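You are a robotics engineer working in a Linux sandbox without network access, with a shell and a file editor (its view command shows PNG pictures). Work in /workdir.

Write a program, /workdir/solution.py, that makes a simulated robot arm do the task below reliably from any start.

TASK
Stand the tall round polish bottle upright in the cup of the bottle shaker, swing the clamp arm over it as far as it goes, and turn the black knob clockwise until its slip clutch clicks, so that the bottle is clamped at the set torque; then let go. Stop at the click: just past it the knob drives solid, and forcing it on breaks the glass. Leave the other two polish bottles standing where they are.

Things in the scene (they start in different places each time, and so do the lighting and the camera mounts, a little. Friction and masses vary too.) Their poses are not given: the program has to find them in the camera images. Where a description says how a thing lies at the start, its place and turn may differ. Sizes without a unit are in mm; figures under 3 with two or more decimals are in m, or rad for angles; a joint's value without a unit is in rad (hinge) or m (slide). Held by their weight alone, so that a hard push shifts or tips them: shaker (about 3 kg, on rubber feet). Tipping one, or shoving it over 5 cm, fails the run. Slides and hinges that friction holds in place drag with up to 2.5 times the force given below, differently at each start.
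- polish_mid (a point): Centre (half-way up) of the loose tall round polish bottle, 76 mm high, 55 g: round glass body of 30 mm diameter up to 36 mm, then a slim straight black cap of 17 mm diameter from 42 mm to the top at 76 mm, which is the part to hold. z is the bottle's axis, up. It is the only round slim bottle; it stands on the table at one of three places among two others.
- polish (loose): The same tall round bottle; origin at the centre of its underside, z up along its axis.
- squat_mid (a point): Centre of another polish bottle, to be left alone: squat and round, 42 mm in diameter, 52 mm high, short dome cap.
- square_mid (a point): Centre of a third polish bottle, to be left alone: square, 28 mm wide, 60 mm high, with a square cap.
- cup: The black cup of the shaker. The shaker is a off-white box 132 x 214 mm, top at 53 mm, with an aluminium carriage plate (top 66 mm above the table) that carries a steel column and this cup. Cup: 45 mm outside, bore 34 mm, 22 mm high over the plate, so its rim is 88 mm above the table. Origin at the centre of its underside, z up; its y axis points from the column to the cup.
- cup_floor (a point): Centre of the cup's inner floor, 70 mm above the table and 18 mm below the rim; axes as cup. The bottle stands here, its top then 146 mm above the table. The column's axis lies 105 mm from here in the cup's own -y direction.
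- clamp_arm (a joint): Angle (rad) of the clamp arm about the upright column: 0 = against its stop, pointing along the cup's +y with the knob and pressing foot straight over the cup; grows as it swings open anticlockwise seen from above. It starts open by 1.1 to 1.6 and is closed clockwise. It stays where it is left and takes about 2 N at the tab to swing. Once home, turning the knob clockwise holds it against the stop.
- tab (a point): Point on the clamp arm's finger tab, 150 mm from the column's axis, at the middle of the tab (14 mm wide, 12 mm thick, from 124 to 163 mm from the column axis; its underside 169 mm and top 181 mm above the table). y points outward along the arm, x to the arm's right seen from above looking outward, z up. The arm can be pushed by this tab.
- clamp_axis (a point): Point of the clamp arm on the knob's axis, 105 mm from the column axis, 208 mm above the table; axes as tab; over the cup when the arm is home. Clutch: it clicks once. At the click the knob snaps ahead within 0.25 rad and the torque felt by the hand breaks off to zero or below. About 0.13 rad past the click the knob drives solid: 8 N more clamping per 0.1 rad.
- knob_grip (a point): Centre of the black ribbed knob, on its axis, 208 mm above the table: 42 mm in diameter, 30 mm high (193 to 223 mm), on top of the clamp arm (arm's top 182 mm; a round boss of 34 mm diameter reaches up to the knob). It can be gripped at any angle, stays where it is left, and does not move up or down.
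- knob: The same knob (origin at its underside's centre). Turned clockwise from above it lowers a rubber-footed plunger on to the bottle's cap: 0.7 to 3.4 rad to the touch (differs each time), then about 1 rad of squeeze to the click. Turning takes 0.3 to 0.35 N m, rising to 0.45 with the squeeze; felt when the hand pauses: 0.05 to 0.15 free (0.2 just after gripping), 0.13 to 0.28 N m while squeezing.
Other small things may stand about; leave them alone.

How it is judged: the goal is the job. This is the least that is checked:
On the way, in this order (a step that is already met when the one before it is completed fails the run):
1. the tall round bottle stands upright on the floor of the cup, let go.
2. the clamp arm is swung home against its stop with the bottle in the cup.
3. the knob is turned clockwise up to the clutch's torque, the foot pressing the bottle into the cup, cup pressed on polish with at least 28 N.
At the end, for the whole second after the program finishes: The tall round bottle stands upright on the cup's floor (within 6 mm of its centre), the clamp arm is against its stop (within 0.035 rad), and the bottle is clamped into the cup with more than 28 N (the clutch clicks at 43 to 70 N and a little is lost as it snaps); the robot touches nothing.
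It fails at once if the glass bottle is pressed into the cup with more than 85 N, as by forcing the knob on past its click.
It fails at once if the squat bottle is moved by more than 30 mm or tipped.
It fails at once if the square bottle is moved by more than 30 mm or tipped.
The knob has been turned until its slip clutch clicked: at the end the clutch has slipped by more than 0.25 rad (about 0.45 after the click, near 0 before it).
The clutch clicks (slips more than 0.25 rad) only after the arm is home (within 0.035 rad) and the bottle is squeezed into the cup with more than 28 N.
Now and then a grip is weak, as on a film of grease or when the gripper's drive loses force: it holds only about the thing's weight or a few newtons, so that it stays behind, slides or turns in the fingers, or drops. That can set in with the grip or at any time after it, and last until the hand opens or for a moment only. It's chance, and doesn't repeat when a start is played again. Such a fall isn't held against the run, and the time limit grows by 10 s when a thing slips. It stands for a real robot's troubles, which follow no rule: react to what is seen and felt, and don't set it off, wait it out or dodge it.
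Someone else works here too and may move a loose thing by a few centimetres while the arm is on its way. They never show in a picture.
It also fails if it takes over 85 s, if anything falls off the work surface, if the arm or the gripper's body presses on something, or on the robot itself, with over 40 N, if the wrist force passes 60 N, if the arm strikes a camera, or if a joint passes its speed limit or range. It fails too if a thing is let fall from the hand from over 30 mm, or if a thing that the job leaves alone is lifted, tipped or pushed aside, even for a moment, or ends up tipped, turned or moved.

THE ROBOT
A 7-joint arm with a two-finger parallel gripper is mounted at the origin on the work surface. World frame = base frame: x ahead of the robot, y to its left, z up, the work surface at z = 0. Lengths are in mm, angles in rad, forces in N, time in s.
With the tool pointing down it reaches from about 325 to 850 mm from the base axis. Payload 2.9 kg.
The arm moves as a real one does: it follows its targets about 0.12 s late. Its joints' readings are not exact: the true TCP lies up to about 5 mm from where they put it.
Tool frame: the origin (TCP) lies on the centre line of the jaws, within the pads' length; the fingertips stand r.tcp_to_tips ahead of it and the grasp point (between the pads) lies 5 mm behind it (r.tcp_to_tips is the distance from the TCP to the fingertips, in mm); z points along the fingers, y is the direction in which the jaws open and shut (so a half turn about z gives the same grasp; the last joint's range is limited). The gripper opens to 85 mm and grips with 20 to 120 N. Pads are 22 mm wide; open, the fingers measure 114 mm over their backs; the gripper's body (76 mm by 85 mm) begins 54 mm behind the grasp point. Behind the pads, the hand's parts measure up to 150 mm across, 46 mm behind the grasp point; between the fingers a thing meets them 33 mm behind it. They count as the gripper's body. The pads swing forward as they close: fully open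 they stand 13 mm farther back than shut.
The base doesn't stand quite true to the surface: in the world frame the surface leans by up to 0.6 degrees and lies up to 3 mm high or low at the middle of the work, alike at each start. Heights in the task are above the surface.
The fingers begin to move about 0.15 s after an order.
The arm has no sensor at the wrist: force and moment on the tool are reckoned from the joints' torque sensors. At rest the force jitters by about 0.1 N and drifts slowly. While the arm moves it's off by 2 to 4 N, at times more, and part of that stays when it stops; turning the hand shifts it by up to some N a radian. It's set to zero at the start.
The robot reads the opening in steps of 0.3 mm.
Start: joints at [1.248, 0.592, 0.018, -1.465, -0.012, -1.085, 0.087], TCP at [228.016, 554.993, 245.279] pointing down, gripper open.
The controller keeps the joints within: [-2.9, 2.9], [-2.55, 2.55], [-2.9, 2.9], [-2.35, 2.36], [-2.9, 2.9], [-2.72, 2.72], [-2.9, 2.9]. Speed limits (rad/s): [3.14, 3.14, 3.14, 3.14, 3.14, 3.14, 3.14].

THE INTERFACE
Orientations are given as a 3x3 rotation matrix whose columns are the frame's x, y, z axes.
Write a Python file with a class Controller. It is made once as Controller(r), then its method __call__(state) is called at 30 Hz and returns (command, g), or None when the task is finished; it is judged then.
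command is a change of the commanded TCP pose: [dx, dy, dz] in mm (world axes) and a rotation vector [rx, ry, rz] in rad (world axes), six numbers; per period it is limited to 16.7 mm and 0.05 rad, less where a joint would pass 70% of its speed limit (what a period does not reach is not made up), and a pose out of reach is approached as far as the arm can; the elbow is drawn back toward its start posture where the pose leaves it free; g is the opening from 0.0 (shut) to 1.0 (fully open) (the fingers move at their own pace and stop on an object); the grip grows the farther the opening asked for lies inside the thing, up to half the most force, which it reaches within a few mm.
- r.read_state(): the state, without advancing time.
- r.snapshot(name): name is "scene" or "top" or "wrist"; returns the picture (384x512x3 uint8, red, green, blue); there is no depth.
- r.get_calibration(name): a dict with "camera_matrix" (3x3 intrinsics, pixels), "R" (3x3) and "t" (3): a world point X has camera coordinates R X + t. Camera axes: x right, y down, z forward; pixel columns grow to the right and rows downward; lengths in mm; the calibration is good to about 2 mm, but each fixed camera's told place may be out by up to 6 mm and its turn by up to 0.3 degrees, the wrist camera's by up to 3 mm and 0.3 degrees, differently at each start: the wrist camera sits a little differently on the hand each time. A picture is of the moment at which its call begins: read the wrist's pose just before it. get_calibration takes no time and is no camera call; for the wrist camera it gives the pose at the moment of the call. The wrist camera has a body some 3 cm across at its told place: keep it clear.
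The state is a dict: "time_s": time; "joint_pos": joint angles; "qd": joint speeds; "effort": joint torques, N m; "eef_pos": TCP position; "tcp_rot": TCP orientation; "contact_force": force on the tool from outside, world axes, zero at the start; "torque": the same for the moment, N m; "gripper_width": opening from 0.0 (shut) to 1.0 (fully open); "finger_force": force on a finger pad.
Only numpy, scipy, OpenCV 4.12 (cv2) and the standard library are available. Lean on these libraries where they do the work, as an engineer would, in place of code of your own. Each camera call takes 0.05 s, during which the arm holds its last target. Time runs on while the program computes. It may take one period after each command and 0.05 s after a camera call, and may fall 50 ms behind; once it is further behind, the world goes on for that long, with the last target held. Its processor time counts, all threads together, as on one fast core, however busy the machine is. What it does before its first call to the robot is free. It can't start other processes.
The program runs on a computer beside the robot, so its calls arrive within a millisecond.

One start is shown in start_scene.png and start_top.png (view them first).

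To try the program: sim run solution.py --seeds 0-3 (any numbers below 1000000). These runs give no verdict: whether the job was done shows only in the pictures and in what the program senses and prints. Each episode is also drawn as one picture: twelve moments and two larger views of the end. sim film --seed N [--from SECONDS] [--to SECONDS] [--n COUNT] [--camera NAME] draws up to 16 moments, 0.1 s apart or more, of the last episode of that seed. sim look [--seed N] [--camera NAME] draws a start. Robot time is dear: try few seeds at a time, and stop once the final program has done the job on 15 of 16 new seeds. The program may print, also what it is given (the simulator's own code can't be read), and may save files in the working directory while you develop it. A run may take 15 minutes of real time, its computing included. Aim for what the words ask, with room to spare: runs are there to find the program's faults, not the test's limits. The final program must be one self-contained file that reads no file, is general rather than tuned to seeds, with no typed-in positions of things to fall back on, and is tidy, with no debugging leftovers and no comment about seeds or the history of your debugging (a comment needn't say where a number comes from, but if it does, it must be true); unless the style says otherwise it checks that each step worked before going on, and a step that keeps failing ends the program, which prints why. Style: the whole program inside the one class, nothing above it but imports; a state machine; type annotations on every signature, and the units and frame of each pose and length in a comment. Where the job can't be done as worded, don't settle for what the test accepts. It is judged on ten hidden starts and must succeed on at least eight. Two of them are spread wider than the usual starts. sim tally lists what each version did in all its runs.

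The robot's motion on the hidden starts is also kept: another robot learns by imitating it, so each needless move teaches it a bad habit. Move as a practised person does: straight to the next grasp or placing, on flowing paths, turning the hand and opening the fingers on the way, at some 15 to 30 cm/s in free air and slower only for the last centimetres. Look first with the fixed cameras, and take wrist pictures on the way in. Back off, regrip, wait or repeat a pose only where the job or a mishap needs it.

View /workdir/start_scene.png

View /workdir/start_top.png

```bash
cd /workdir; ls -la; sim --help; sim run --help; sim look --help; sim film --help; python3 -V; nproc
```

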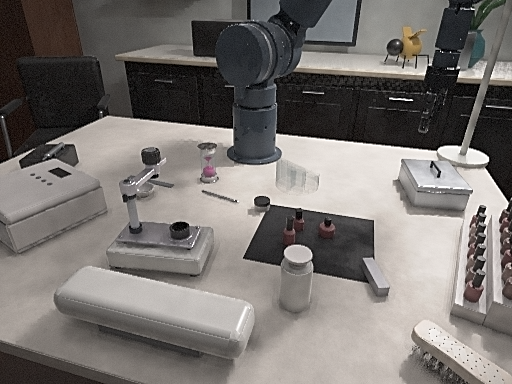

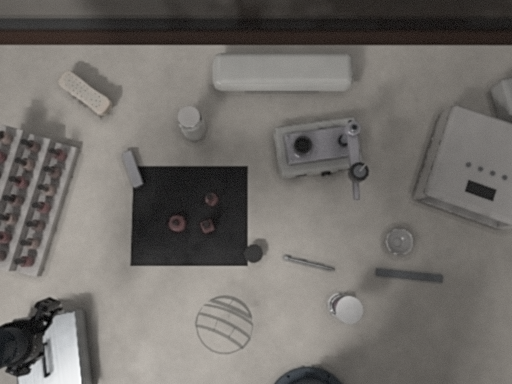

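```text
total 572
drwxr-xr-x  3 agent agent   4096 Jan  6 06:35 .
drwxr-xr-x 23 root  root    4096 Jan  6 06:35 ..
drwxr-xr-x  2 agent agent   4096 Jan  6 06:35 pics
-rw-r--r--  1 agent agent 315405 Jan  1  1970 start_scene.png
-rw-r--r--  1 agent agent 252368 Jan  1  1970 start_top.png
usage: sim [-h] {run,look,film,tally} ...

positional arguments:
  {run,look,film,tally}

options:
  -h, --help            show this help message and exit
usage: sim run [-h] [--seeds SEEDS] [--film] program

positional arguments:
  program

options:
  -h, --help     show this help message and exit
  --seeds SEEDS
  --film
usage: sim look [-h] [--seed SEED] [--camera CAMERA]

options:
  -h, --help       show this help message and exit
  --seed SEED
  --camera CAMERA
usage: sim film [-h] [--seed SEED] [--from START] [--to STOP] [--n N]
                [--camera CAMERA]

options:
  -h, --help       show this help message and exit
  --seed SEED
  --from START
  --to STOP
  --n N
  --camera CAMERA
Python 3.13.15
4
```

```bash
cd /workdir; mkdir -p dev; cat > dev/probe.py <<'E'
import numpy as np, cv2, pickle, os, time
class Controller:
    def __init__(s,r):
        s.r=r
        d={}
        for n in ("scene","top","wrist"):
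            d[n]=(r.snapshot(n),r.get_calibration(n))
        d['state']=r.read_state()
        k=0
        while os.path.exists(f'/workdir/dev/s{k}.pkl'): k+=1
        pickle.dump(d,open(f'/workdir/dev/s{k}.pkl','wb'))
        np.set_printoptions(precision=4,suppress=True)
        if k==0:
            print(r.tcp_to_tips,d['state'],[d[n][1] for n in ("scene","top","wrist")], dir(r))
        print(k)
    def __call__(s,st): return None
E
time sim run dev/probe.py --seeds 0-0; sim look --seed 1; ls pics dev; sim tally
```

```text
seed 0: ran (1.45 s)
  peaks (forces smoothed over 0.04 s; joint_speed as a share of its limit): {'wrist_N': 0.31, 'joint_speed': 0.0}
  printed:
    14.0 {'time_s': 0.15, 'joint_pos': array([ 1.2476,  0.602 ,  0.02  , -1.4646, -0.0105, -1.0848,  0.0872]), 'qd': array([-0.0057, -0.0009, -0.0027, -0.0011,  0.    , -0.0011,  0.0012]), 'effort': array([  0.9121, -83.1788,  -6.8494,  39.5484,  -1.7225,   0.0977,
             0.0316]), 'eef_pos': array([226.456 , 554.5257, 239.0893]), 'tcp_rot': array([[ 0.3791,  0.9253, -0.0049],
           [ 0.9253, -0.3792, -0.0087],
           [-0.0099, -0.0013, -1.    ]]), 'contact_force': array([-0.2688, -0.2003, -0.2526]), 'torque': array([-0.063 ,  0.009 ,  0.0218]), 'finger_force': 0.0, 'gripper_width': 0.9984074941451989} [{'camera_matrix': array([[353.3139,   0.    , 258.5679],
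           [  0.    , 353.3139, 187.2808],
           [  0.    ,   0.    ,   1.    ]]), 'R': array([[-0.3018,  0.9533,  0.0069],
           [ 0.4811,  0.1586, -0.8622],
           [-0.823 , -0.2569, -0.5066]]), 't': array([  16.0156, -153.7135, 1391.7394])}, {'camera_matrix': array([[490.6831,   0.    , 251.2955],
           [  0.    , 490.6831, 195.6587],
           [  0.    ,   0.    ,   1.    ]]), 'R': array([[-0.0073, -1.    , -0.0005],
           [-0.9865,  0.0073, -0.1638],
           [ 0.1638, -0.0007, -0.9865]]), 't': array([ 132.4165,  536.6643, 1193.6204])}, {'camera_matrix': array([[269.4501,   0.    , 255.1187],
           [  0.    , 269.4501, 187.8981],
           [  0.    ,   0.    ,   1.    ]]), 'R': array([[ 0.9258, -0.378 , -0.0022],
           [-0.3586, -0.88  ,  0.3113],
           [-0.1197, -0.2874, -0.9503]]), 't': array([  6.5045, 529.9378, 558.7876])}] ['Unreachable', '__class__', '__delattr__', '__dict__', '__dir__', '__doc__', '__eq__', '__format__', '__ge__', '__getattribute__', '__getstate__', '__gt__', '__hash__', '__init__', '__init_subclass__', '__le__', '__lt__', '__module__', '__ne__', '__new__', '__reduce__', '__reduce_ex__', '__repr__', '__setattr__', '__sizeof__', '__str__', '__subclasshook__', '__weakref__', 'get_calibration', 'read_state', 'snapshot', 'tcp_to_tips']
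    0
1 run
picture: /workdir/pics/look_1.png
dev:
probe.py
s0.pkl

pics:
look_1.png
version 1, dev/probe.py: 1 runs, on seeds 0; peak wrist force 0 N, highest fall 0 mm, largest shift of a thing to be left alone 0 mm
The program as it stands hasn't run.

real	0m9.305s
user	0m0.038s
sys	0m0.009s
```

View /workdir/pics/look_1.png

```bash
cd /workdir; for s in 2 3 4 5 6 7; do sim look --seed $s; done; sim look --seed 0 --camera top; ls pics; python3 -c "
import cv2,glob
for f in sorted(glob.glob('pics/*')): print(f,cv2.imread(f).shape)"; pip list 2>/dev/null
```

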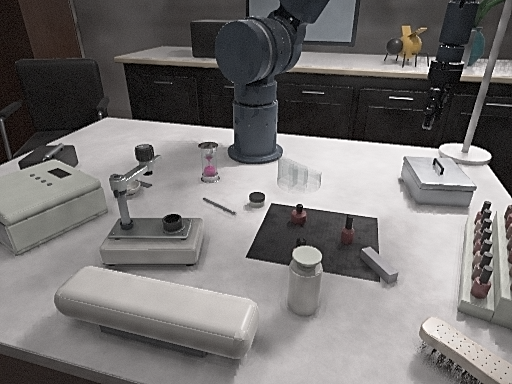

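```text
picture: /workdir/pics/look_2.png
picture: /workdir/pics/look_3.png
picture: /workdir/pics/look_4.png
picture: /workdir/pics/look_5.png
picture: /workdir/pics/look_6.png
picture: /workdir/pics/look_7.png
picture: /workdir/pics/look_8.png
look_1.png
look_2.png
look_3.png
look_4.png
look_5.png
look_6.png
look_7.png
look_8.png
pics/look_1.png (384, 512, 3)
pics/look_2.png (384, 512, 3)
pics/look_3.png (384, 512, 3)
pics/look_4.png (384, 512, 3)
pics/look_5.png (384, 512, 3)
pics/look_6.png (384, 512, 3)
pics/look_7.png (384, 512, 3)
pics/look_8.png (384, 512, 3)
```

```bash
cd /workdir; for s in 1 2 3 4 5 6 7; do sim run dev/probe.py --seeds $s-$s | tail -2|head -1; done; cat > dev/mont.py <<'E'
import pickle,cv2,numpy as np
T=[];S=[]
for k in range(8):
    d=pickle.load(open(f'dev/s{k}.pkl','rb'))
    T.append(cv2.resize(d['top'][0][70:300,100:420,::-1],None,fx=2,fy=2,interpolation=cv2.INTER_CUBIC))
    S.append(cv2.resize(d['scene'][0][110:340,80:400,::-1],None,fx=2,fy=2,interpolation=cv2.INTER_CUBIC))
    for n in ('scene','top','wrist'):
        c=d[n][1]; print(k,n,np.round(-c['R'].T@c['t'],1),np.round(c['camera_matrix'][[0,0,1],[0,2,2]],1),end=' | ')
    print(d['state']['eef_pos'])
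for nm,L in (('T',T),('S',S)):
    cv2.imwrite(f'dev/{nm}.png',np.vstack([np.hstack(L[i:i+2]) for i in (0,2,4,6)]))
cv2.imwrite('dev/w.png',cv2.resize(d['wrist'][0][...,::-1],None,fx=2,fy=2))
E
python3 dev/mont.py
```

View /workdir/dev/T.png

View /workdir/dev/S.png

View /workdir/dev/w.png

```text
    1
    2
    3
    4
    5
    6
    7
0 scene [1224.3  366.6  572.4] [353.3 258.6 187.3] | 0 top [ 334.8  129.3 1265.5] [490.7 251.3 195.7] | 0 wrist [250.9 629.4 366. ] [269.5 255.1 187.9] | [226.45602255 554.52566102 239.08926492]
1 scene [1227.4  345.3  534. ] [353.3 258.6 187.3] | 1 top [ 317.1  139.8 1286.4] [490.7 251.3 195.7] | 1 wrist [250.9 629.4 366.1] [269.5 255.1 187.9] | [226.45542524 554.5252159  239.09030242]
2 scene [1243.7  372.8  558.3] [353.3 258.6 187.3] | 2 top [ 328.5  156.8 1291.9] [490.7 251.3 195.7] | 2 wrist [250.9 629.4 366.1] [269.5 255.1 187.9] | [226.45508084 554.52521102 239.08995043]
3 scene [1242.9  357.4  559.6] [353.3 258.6 187.3] | 3 top [ 341.5  140.  1292.9] [490.7 251.3 195.7] | 3 wrist [250.9 629.4 366. ] [269.5 255.1 187.9] | [226.45298812 554.52623252 239.08980994]
4 scene [1240.5  382.4  559.2] [353.3 258.6 187.3] | 4 top [ 318.1  126.7 1289.8] [490.7 251.3 195.7] | 4 wrist [250.9 629.4 366.1] [269.5 255.1 187.9] | [226.45280294 554.52785936 239.09087301]
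5 scene [1230.7  354.4  558.3] [353.3 258.6 187.3] | 5 top [ 327.2  151.7 1277.6] [490.7 251.3 195.7] | 5 wrist [250.9 629.4 366.1] [269.5 255.1 187.9] | [226.45400537 554.52479076 239.08832538]
6 scene [1226.   360.8  564.9] [353.3 258.6 187.3] | 6 top [ 354.3  125.7 1280.2] [490.7 251.3 195.7] | 6 wrist [250.9 629.4 366.1] [269.5 255.1 187.9] | [226.4524995  554.52474467 239.08872149]
7 scene [1218.9  349.5  533.2] [353.3 258.6 187.3] | 7 top [ 314.1  130.4 1270.4] [490.7 251.3 195.7] | 7 wrist [250.9 629.4 366.1] [269.5 255.1 187.9] | [226.45429471 554.5266043  239.08966001]
```

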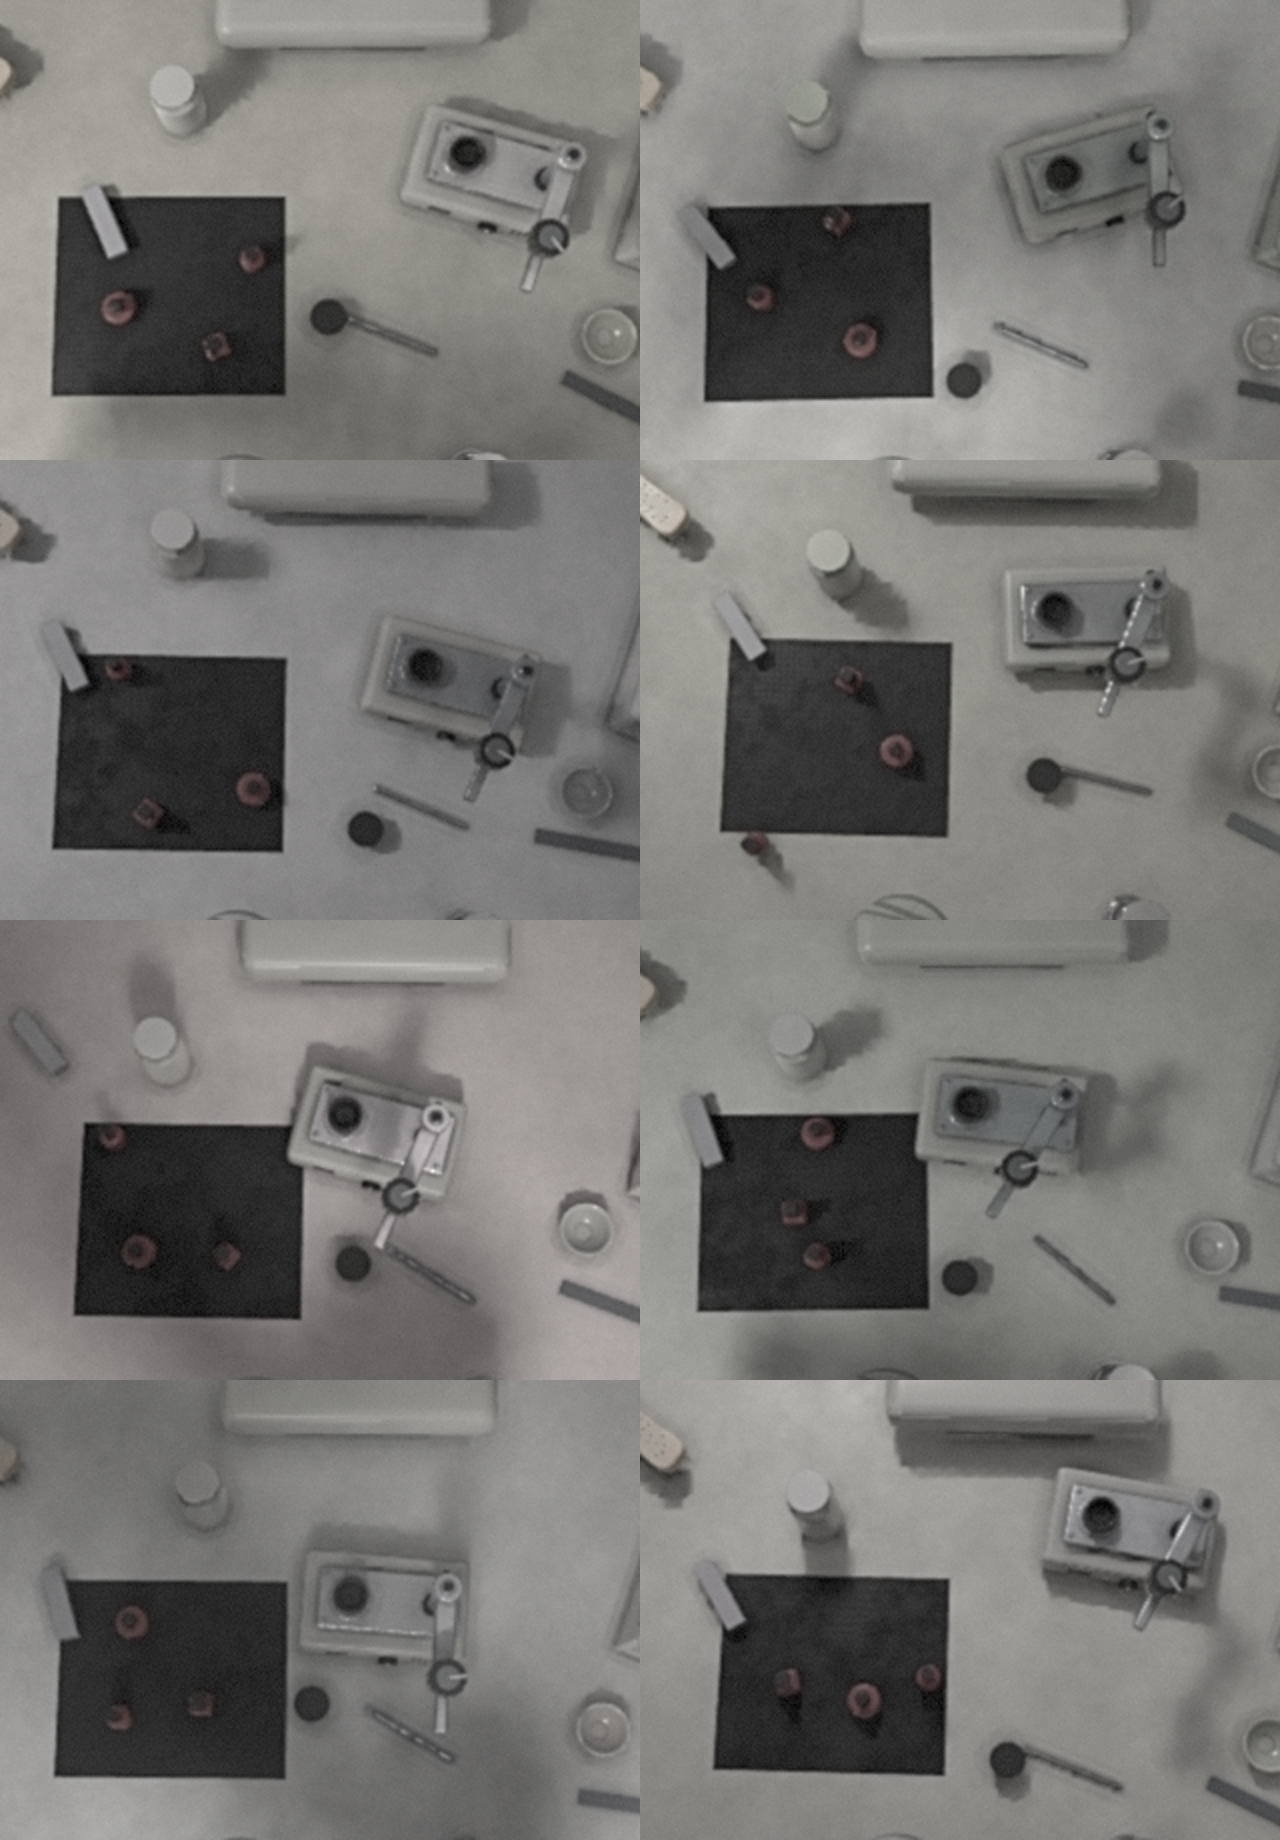

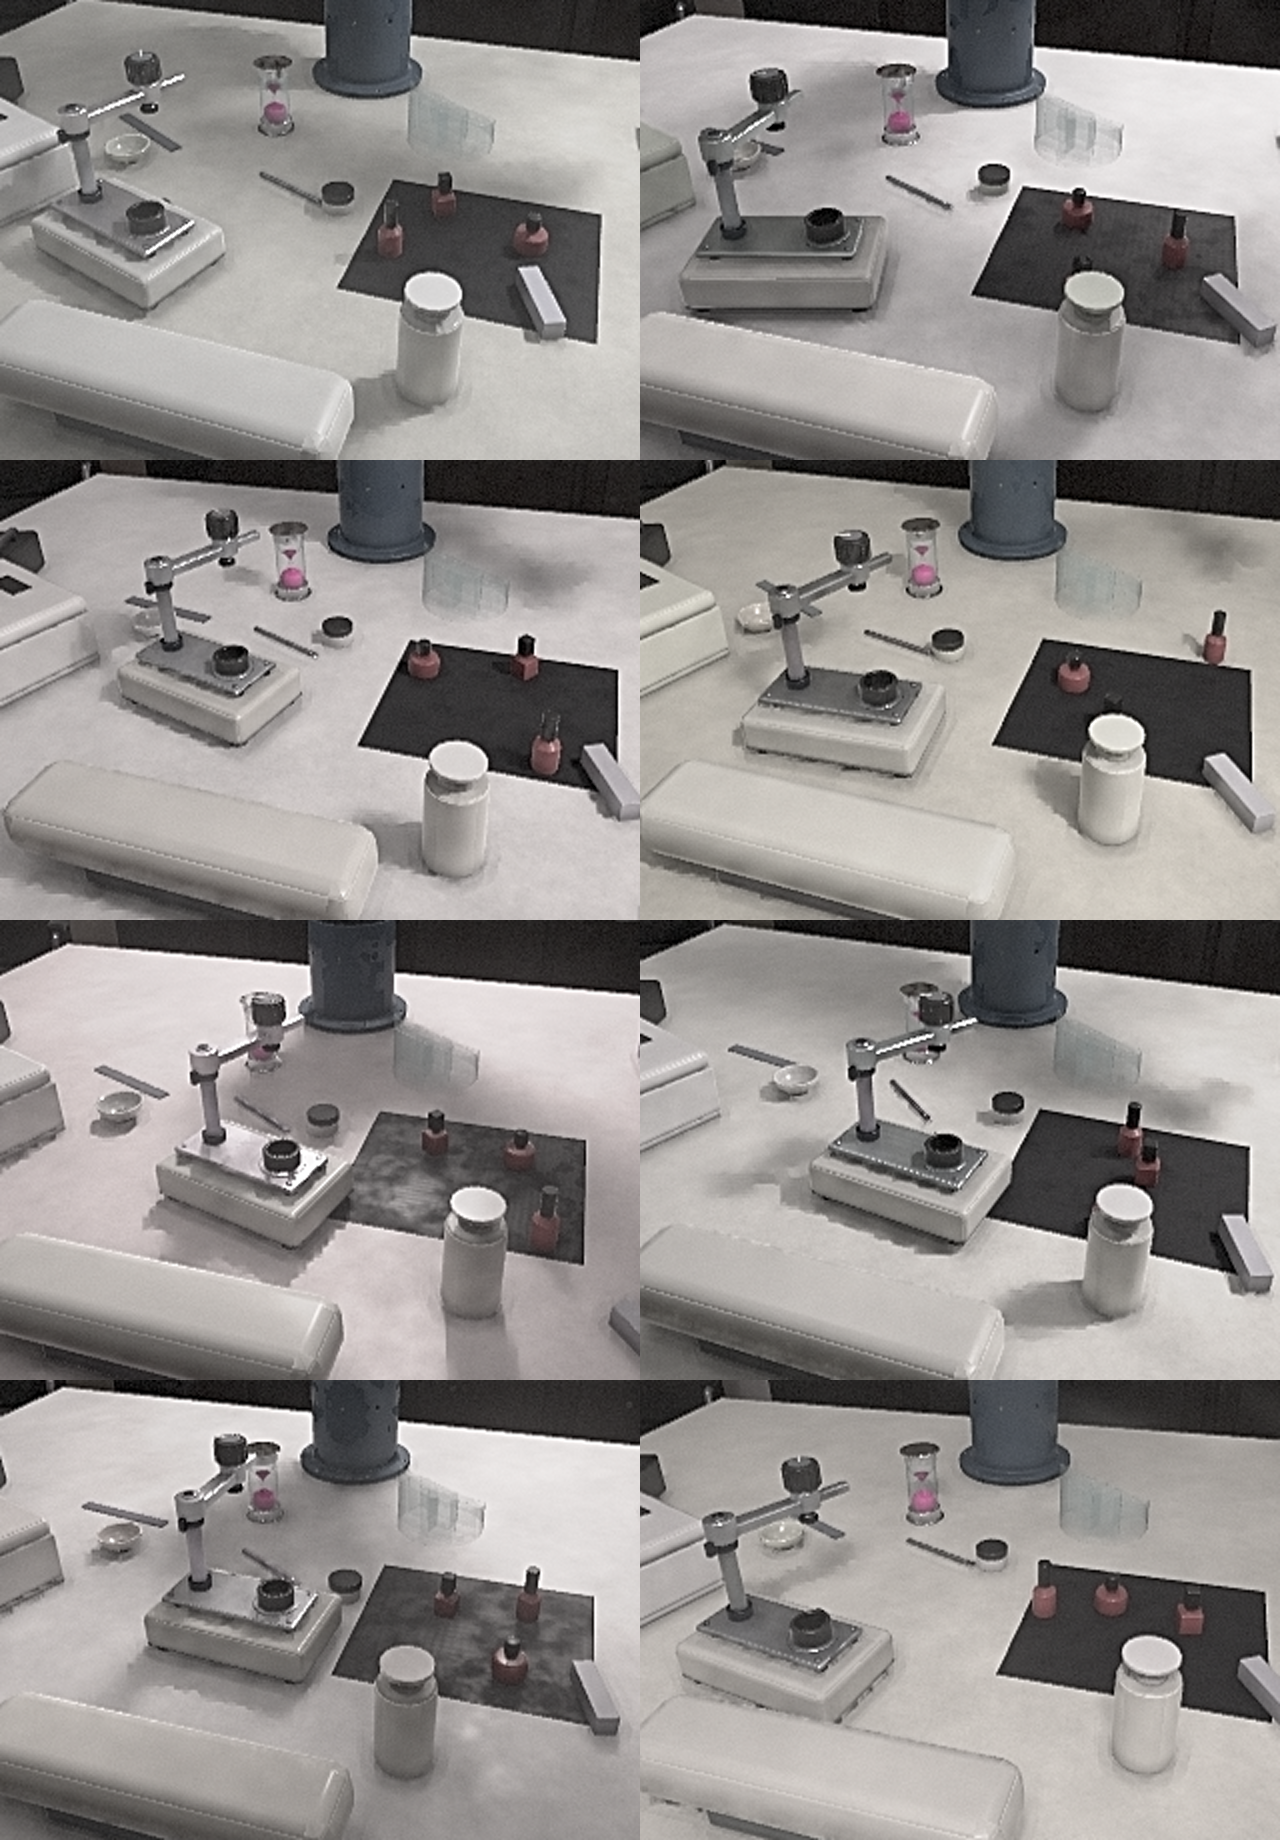

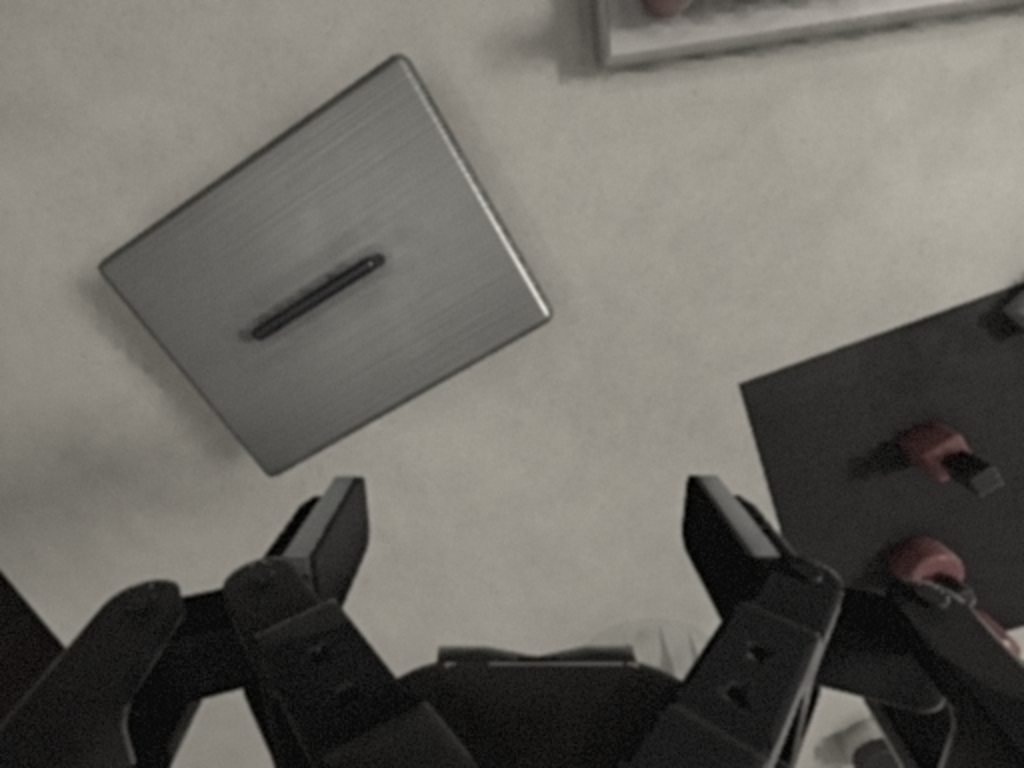

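```bash
cd /workdir; cat > dev/fix.py <<'E'
import pickle,cv2,numpy as np,sys,time,glob
from scipy import ndimage
def proj(c,P):
    q=(P@c['R'].T+c['t'])@c['camera_matrix'].T
    return q[...,:2]/q[...,2:]
G=np.stack(np.meshgrid(np.arange(250,900,2.5),np.arange(-500,500,2.5),indexing='ij'),-1)
def plan(img,c,z):
    uv=proj(c,np.dstack([G,np.full(G.shape[:2],z)])).astype(np.float32)
    return cv2.remap(img,uv,None,cv2.INTER_LINEAR,borderMode=cv2.BORDER_REPLICATE)
def dark(img,c,z,rin,rout):
    g=cv2.GaussianBlur(plan(np.log(img.mean(2,dtype=np.float32)+20),c,z),(0,0),1.0)
    a=np.arange(12)*np.pi/6
    sh=lambda r,t:np.roll(g,(int(round(r*np.cos(t)/2.5)),int(round(r*np.sin(t)/2.5))),(0,1))
    d=np.sort([sh(rout,t)-sh(rin,t) for t in a],0)
    return d[:8].mean(0)
def peaks(s,n):
    m=(s==ndimage.maximum_filter(s,13)); i=np.argsort(-s[m])[:n]
    return G[m][i],s[m][i]
for k in range(len(glob.glob('dev/s*.pkl'))):
    d=pickle.load(open(f'dev/s{k}.pkl','rb'));t=time.time()
    cup=dark(*d['top'],85,16,29); kn=dark(*d['top'],215,17,29)
    cs=ndimage.maximum_filter(dark(*d['scene'],80,12,42),9); ks=ndimage.maximum_filter(dark(*d['scene'],208,12,42),9)
    np.set_printoptions(precision=2,suppress=True,linewidth=200)
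    for nm,a,b in (('cup',cup,cs),('knob',kn,ks)):
        p,s=peaks(a,6); ii=((p-G[0,0])/2.5).astype(int)
        print(k,nm,[(tuple(map(int,q)),round(float(u),2),round(float(v),2)) for q,u,v in zip(p,s,b[ii[:,0],ii[:,1]])])
    im=d['top'][0].astype(np.float32)
    red=(im[...,0]-np.maximum(im[...,1],im[...,2]))
    p,s=peaks(cv2.GaussianBlur(plan(red,d['top'][1],35),(0,0),3),6);print('   red',p.tolist(),s,time.time()-t)
E
python3 dev/fix.py
```

```text
0 cup [((652, -75), 0.79, 0.51), ((452, 100), 0.57, 0.0), ((580, 410), 0.48, 0.11), ((547, -172), 0.42, 0.24), ((535, -427), 0.39, -0.05), ((545, -402), 0.38, 0.0)]
0 knob [((617, -52), 0.64, -0.03), ((522, -140), 0.5, 0.44), ((440, 102), 0.5, 0.12), ((550, 377), 0.36, -0.04), ((552, 317), 0.25, -0.02), ((510, -362), 0.25, -0.19)]
   red [[460.0, 357.5], [525.0, 192.5], [415.0, 232.5], [615.0, 497.5], [595.0, 497.5], [625.0, 472.5]] [18.86 14.95 10.1   2.83  2.83  2.82] 0.20969057083129883
1 cup [((625, -10), 0.72, 1.18), ((367, 122), 0.66, -0.01), ((572, 415), 0.41, 0.1), ((575, -135), 0.38, -0.1), ((527, -417), 0.36, 0.46), ((537, -390), 0.35, -0.14)]
1 knob [((592, 7), 0.59, 0.01), ((362, 122), 0.55, -0.03), ((547, -107), 0.48, 0.82), ((542, 380), 0.34, 0.0), ((515, -342), 0.23, -0.5), ((367, 385), 0.21, -0.73)]
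   red [[415.0, 247.5], [477.5, 377.5], [575.0, 277.5], [250.0, -55.0], [250.0, 27.5], [250.0, -27.5]] [18.24 14.84 10.47  1.88  1.65  1.35] 0.16189813613891602
2 cup [((390, 50), 0.69, -0.04), ((595, -22), 0.58, 0.86), ((492, -110), 0.42, 0.1), ((540, -425), 0.38, -0.1), ((550, -402), 0.37, -0.12), ((745, 477), 0.3, -0.18)]
2 knob [((382, 62), 0.56, 0.17), ((567, -5), 0.49, 0.19), ((472, -82), 0.48, 0.64), ((700, 445), 0.35, -0.25), ((875, -482), 0.28, -0.23), ((372, 275), 0.27, -0.03)]
   red [[432.5, 197.5], [590.0, 370.0], [407.5, 317.5], [267.5, -70.0], [280.0, -7.5], [695.0, 445.0]] [13.82 11.53  8.71  1.73  1.63  1.57] 0.1598494052886963
3 cup [((642, 17), 0.62, 0.83), ((432, 30), 0.55, -0.06), ((532, -435), 0.35, -0.13), ((542, -410), 0.34, -0.14), ((722, 480), 0.33, -0.14), ((575, -72), 0.27, -0.08)]
3 knob [((610, 30), 0.53, -0.1), ((422, 40), 0.49, -0.25), ((682, 445), 0.35, -0.03), ((550, -50), 0.34, 0.6), ((875, -482), 0.25, -0.17), ((510, -370), 0.21, -0.53)]
   red [[457.5, 222.5], [347.5, 387.5], [550.0, 277.5], [450.0, -292.5], [642.5, 387.5], [465.0, 125.0]] [15.21 11.31  9.62  2.6   2.06  2.05] 0.1644001007080078
4 cup [((605, 97), 0.82, 0.9), ((417, 87), 0.55, 0.0), ((502, 27), 0.42, 0.09), ((525, -427), 0.4, -0.09), ((535, -402), 0.39, -0.03), ((575, 182), 0.27, 0.03)]
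4 knob [((572, 100), 0.65, -0.0), ((407, 92), 0.48, 0.01), ((482, 37), 0.47, 0.78), ((500, -362), 0.25, -0.42), ((540, 182), 0.2, -0.14), ((370, 372), 0.2, -0.01)]
   red [[582.5, 395.0], [432.5, 350.0], [427.5, 240.0], [297.5, -212.5], [295.0, -260.0], [257.5, -167.5]] [14.49 13.02  9.91  6.47  6.44  6.44] 0.1546030044555664
5 cup [((605, 97), 0.64, 1.11), ((390, 115), 0.62, -0.01), ((525, 37), 0.45, 0.08), ((527, -427), 0.39, -0.07), ((537, -405), 0.38, -0.01), ((575, 395), 0.33, -0.01)]
5 knob [((575, 102), 0.54, -0.08), ((502, 50), 0.5, 0.42), ((382, 117), 0.5, 0.0), ((545, 365), 0.34, -0.05), ((502, -362), 0.25, -0.01), ((545, 182), 0.24, -0.07)]
   red [[572.5, 292.5], [417.5, 290.0], [470.0, 317.5], [257.5, -65.0], [267.5, 40.0], [767.5, 497.5]] [16.56 11.13 10.44  1.1   0.65  0.65] 0.15665650367736816
6 cup [((580, 67), 0.56, 0.81), ((445, 115), 0.52, 0.02), ((532, -432), 0.32, -0.1), ((542, -405), 0.31, -0.04), ((577, 400), 0.25, 0.01), ((480, -50), 0.24, -0.04)]
6 knob [((555, 75), 0.49, -0.07), ((435, 115), 0.39, 0.02), ((465, -30), 0.32, 0.68), ((547, 365), 0.23, 0.01), ((875, -482), 0.22, -0.53), ((510, -367), 0.21, -0.38)]
   red [[545.0, 340.0], [425.0, 355.0], [440.0, 250.0], [437.5, -252.5], [417.5, -267.5], [695.0, -447.5]] [13.25 12.29  8.06  3.09  3.06  1.89] 0.1548933982849121
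7 cup [((682, -40), 0.71, 0.46), ((372, 72), 0.6, -0.0), ((532, -432), 0.38, -0.17), ((542, -407), 0.37, 0.0), ((370, 165), 0.27, 0.02), ((370, 405), 0.27, -0.0)]
7 knob [((640, -20), 0.63, -0.04), ((365, 77), 0.51, 0.02), ((572, -95), 0.31, 0.57), ((665, 462), 0.28, -0.01), ((505, -367), 0.24, 0.13), ((545, 370), 0.23, -0.0)]
   red [[447.5, 242.5], [472.5, 170.0], [465.0, 345.0], [897.5, 210.0], [735.0, 440.0], [812.5, 332.5]] [14.49 12.08 10.62  2.8   2.76  2.7 ] 0.15146255493164062
```

```bash
cd /workdir; cat > dev/base.py <<'E'
import numpy as np, cv2, pickle
from scipy.spatial.transform import Rotation as Ro
def Rz(y): 
    c,s=np.cos(y),np.sin(y); return np.array([[c,s,0],[s,-c,0],[0,0,-1.]])
class Controller:
    def __init__(s,r):
        s.r=r; st=r.read_state(); s.p=st['eef_pos'].copy(); s.R=st['tcp_rot'].copy(); s.yaw=np.arctan2(s.R[1,0],s.R[0,0]); s.g=1.
        s.log=[];s.pics=[];s.gen=s.run();s.tag=''
    def snap(s,n='wrist'):
        st=s.r.read_state(); c=s.r.get_calibration(n); s.pics.append((n,s.r.snapshot(n),c,st))
    def to(s,p,y):
        R=Rz(y); d=np.r_[p-s.p,Ro.from_matrix(R@s.R.T).as_rotvec()]; s.p=np.array(p,float);s.R=R;s.yaw=y; return d,s.g
    def move(s,p,y,T,snaps=()):
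        p=np.array(p,float);p0=s.p.copy();y0=s.yaw;n=int(T*30)
        for i in range(1,n+1):
            u=i/n;u=u*u*(3-2*u)
            yield s.to(p0+(p-p0)*u,y0+(y-y0)*u)
            if i in snaps: s.snap()
    def wait(s,T):
        for i in range(int(T*30)): yield s.to(s.p,s.yaw)
    def __call__(s,st):
        s.st=st; s.log.append(dict(st,cmd=s.p.copy(),yaw=s.yaw,tag=s.tag,g=s.g))
        o=next(s.gen,None)
        if o is None: pickle.dump((s.log,s.pics),open('/workdir/dev/'+s.name+'.pkl','wb'))
        return o
E
cat dev/base.py - > dev/survey.py <<'E'
    name='survey'
    def run(s):
        s.snap()
        yield from s.move([470,200,170],1.3,2.2,(20,30,40,50,60))
        yield from s.wait(.4); s.snap()
        yield from s.move([525,192,110],1.3,.8)
        yield from s.wait(.4); s.snap()
        yield from s.move([560,100,200],1.3,.8)
        yield from s.move([652,-75,200],1.3,1.3,(10,20,30))
        yield from s.wait(.4); s.snap()
        yield from s.move([652,-75,150],1.3,.6)
        yield from s.wait(.4); s.snap(); s.snap('scene')
        yield from s.move([652,-75,260],1.3,.7)
        yield from s.move([522,-140,260],2.2,1.2)
        yield from s.wait(.4); s.snap()
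        for y in (1.2,.2,-.8,-1.8):
            yield from s.move([522,-140,260],y,1.1)
            yield from s.wait(.4); s.snap()
        s.g=0.2
        yield from s.wait(1); s.snap()
E
sim run dev/survey.py --seeds 0-0; cat > dev/pm.py <<'E'
import pickle,cv2,sys,numpy as np
log,pics=pickle.load(open(f'dev/{sys.argv[1]}.pkl','rb'))[:2]
L=[cv2.putText(np.ascontiguousarray(p[1][...,::-1]),f'{i} {p[3]["time_s"]:.1f}',(5,20),0,.6,(0,255,255)) for i,p in enumerate(pics)]
L+= [L[0]*0]*(-len(L)%4)
cv2.imwrite('dev/m.png',np.vstack([np.hstack(L[i:i+4]) for i in range(0,len(L),4)]))
E
python3 dev/pm.py survey; python3 -c "import matplotlib"
```

View /workdir/dev/m.png

```text
seed 0: ran (18.9 s)
  peaks (forces smoothed over 0.04 s; joint_speed as a share of its limit): {'wrist_N': 2.46, 'joint_speed': 0.4}
seed 0 drawn, picture: /workdir/pics/film_9_0.png
1 run
Traceback (most recent call last):
  File "<string>", line 1, in <module>
    import matplotlib
ModuleNotFoundError: No module named 'matplotlib'
```

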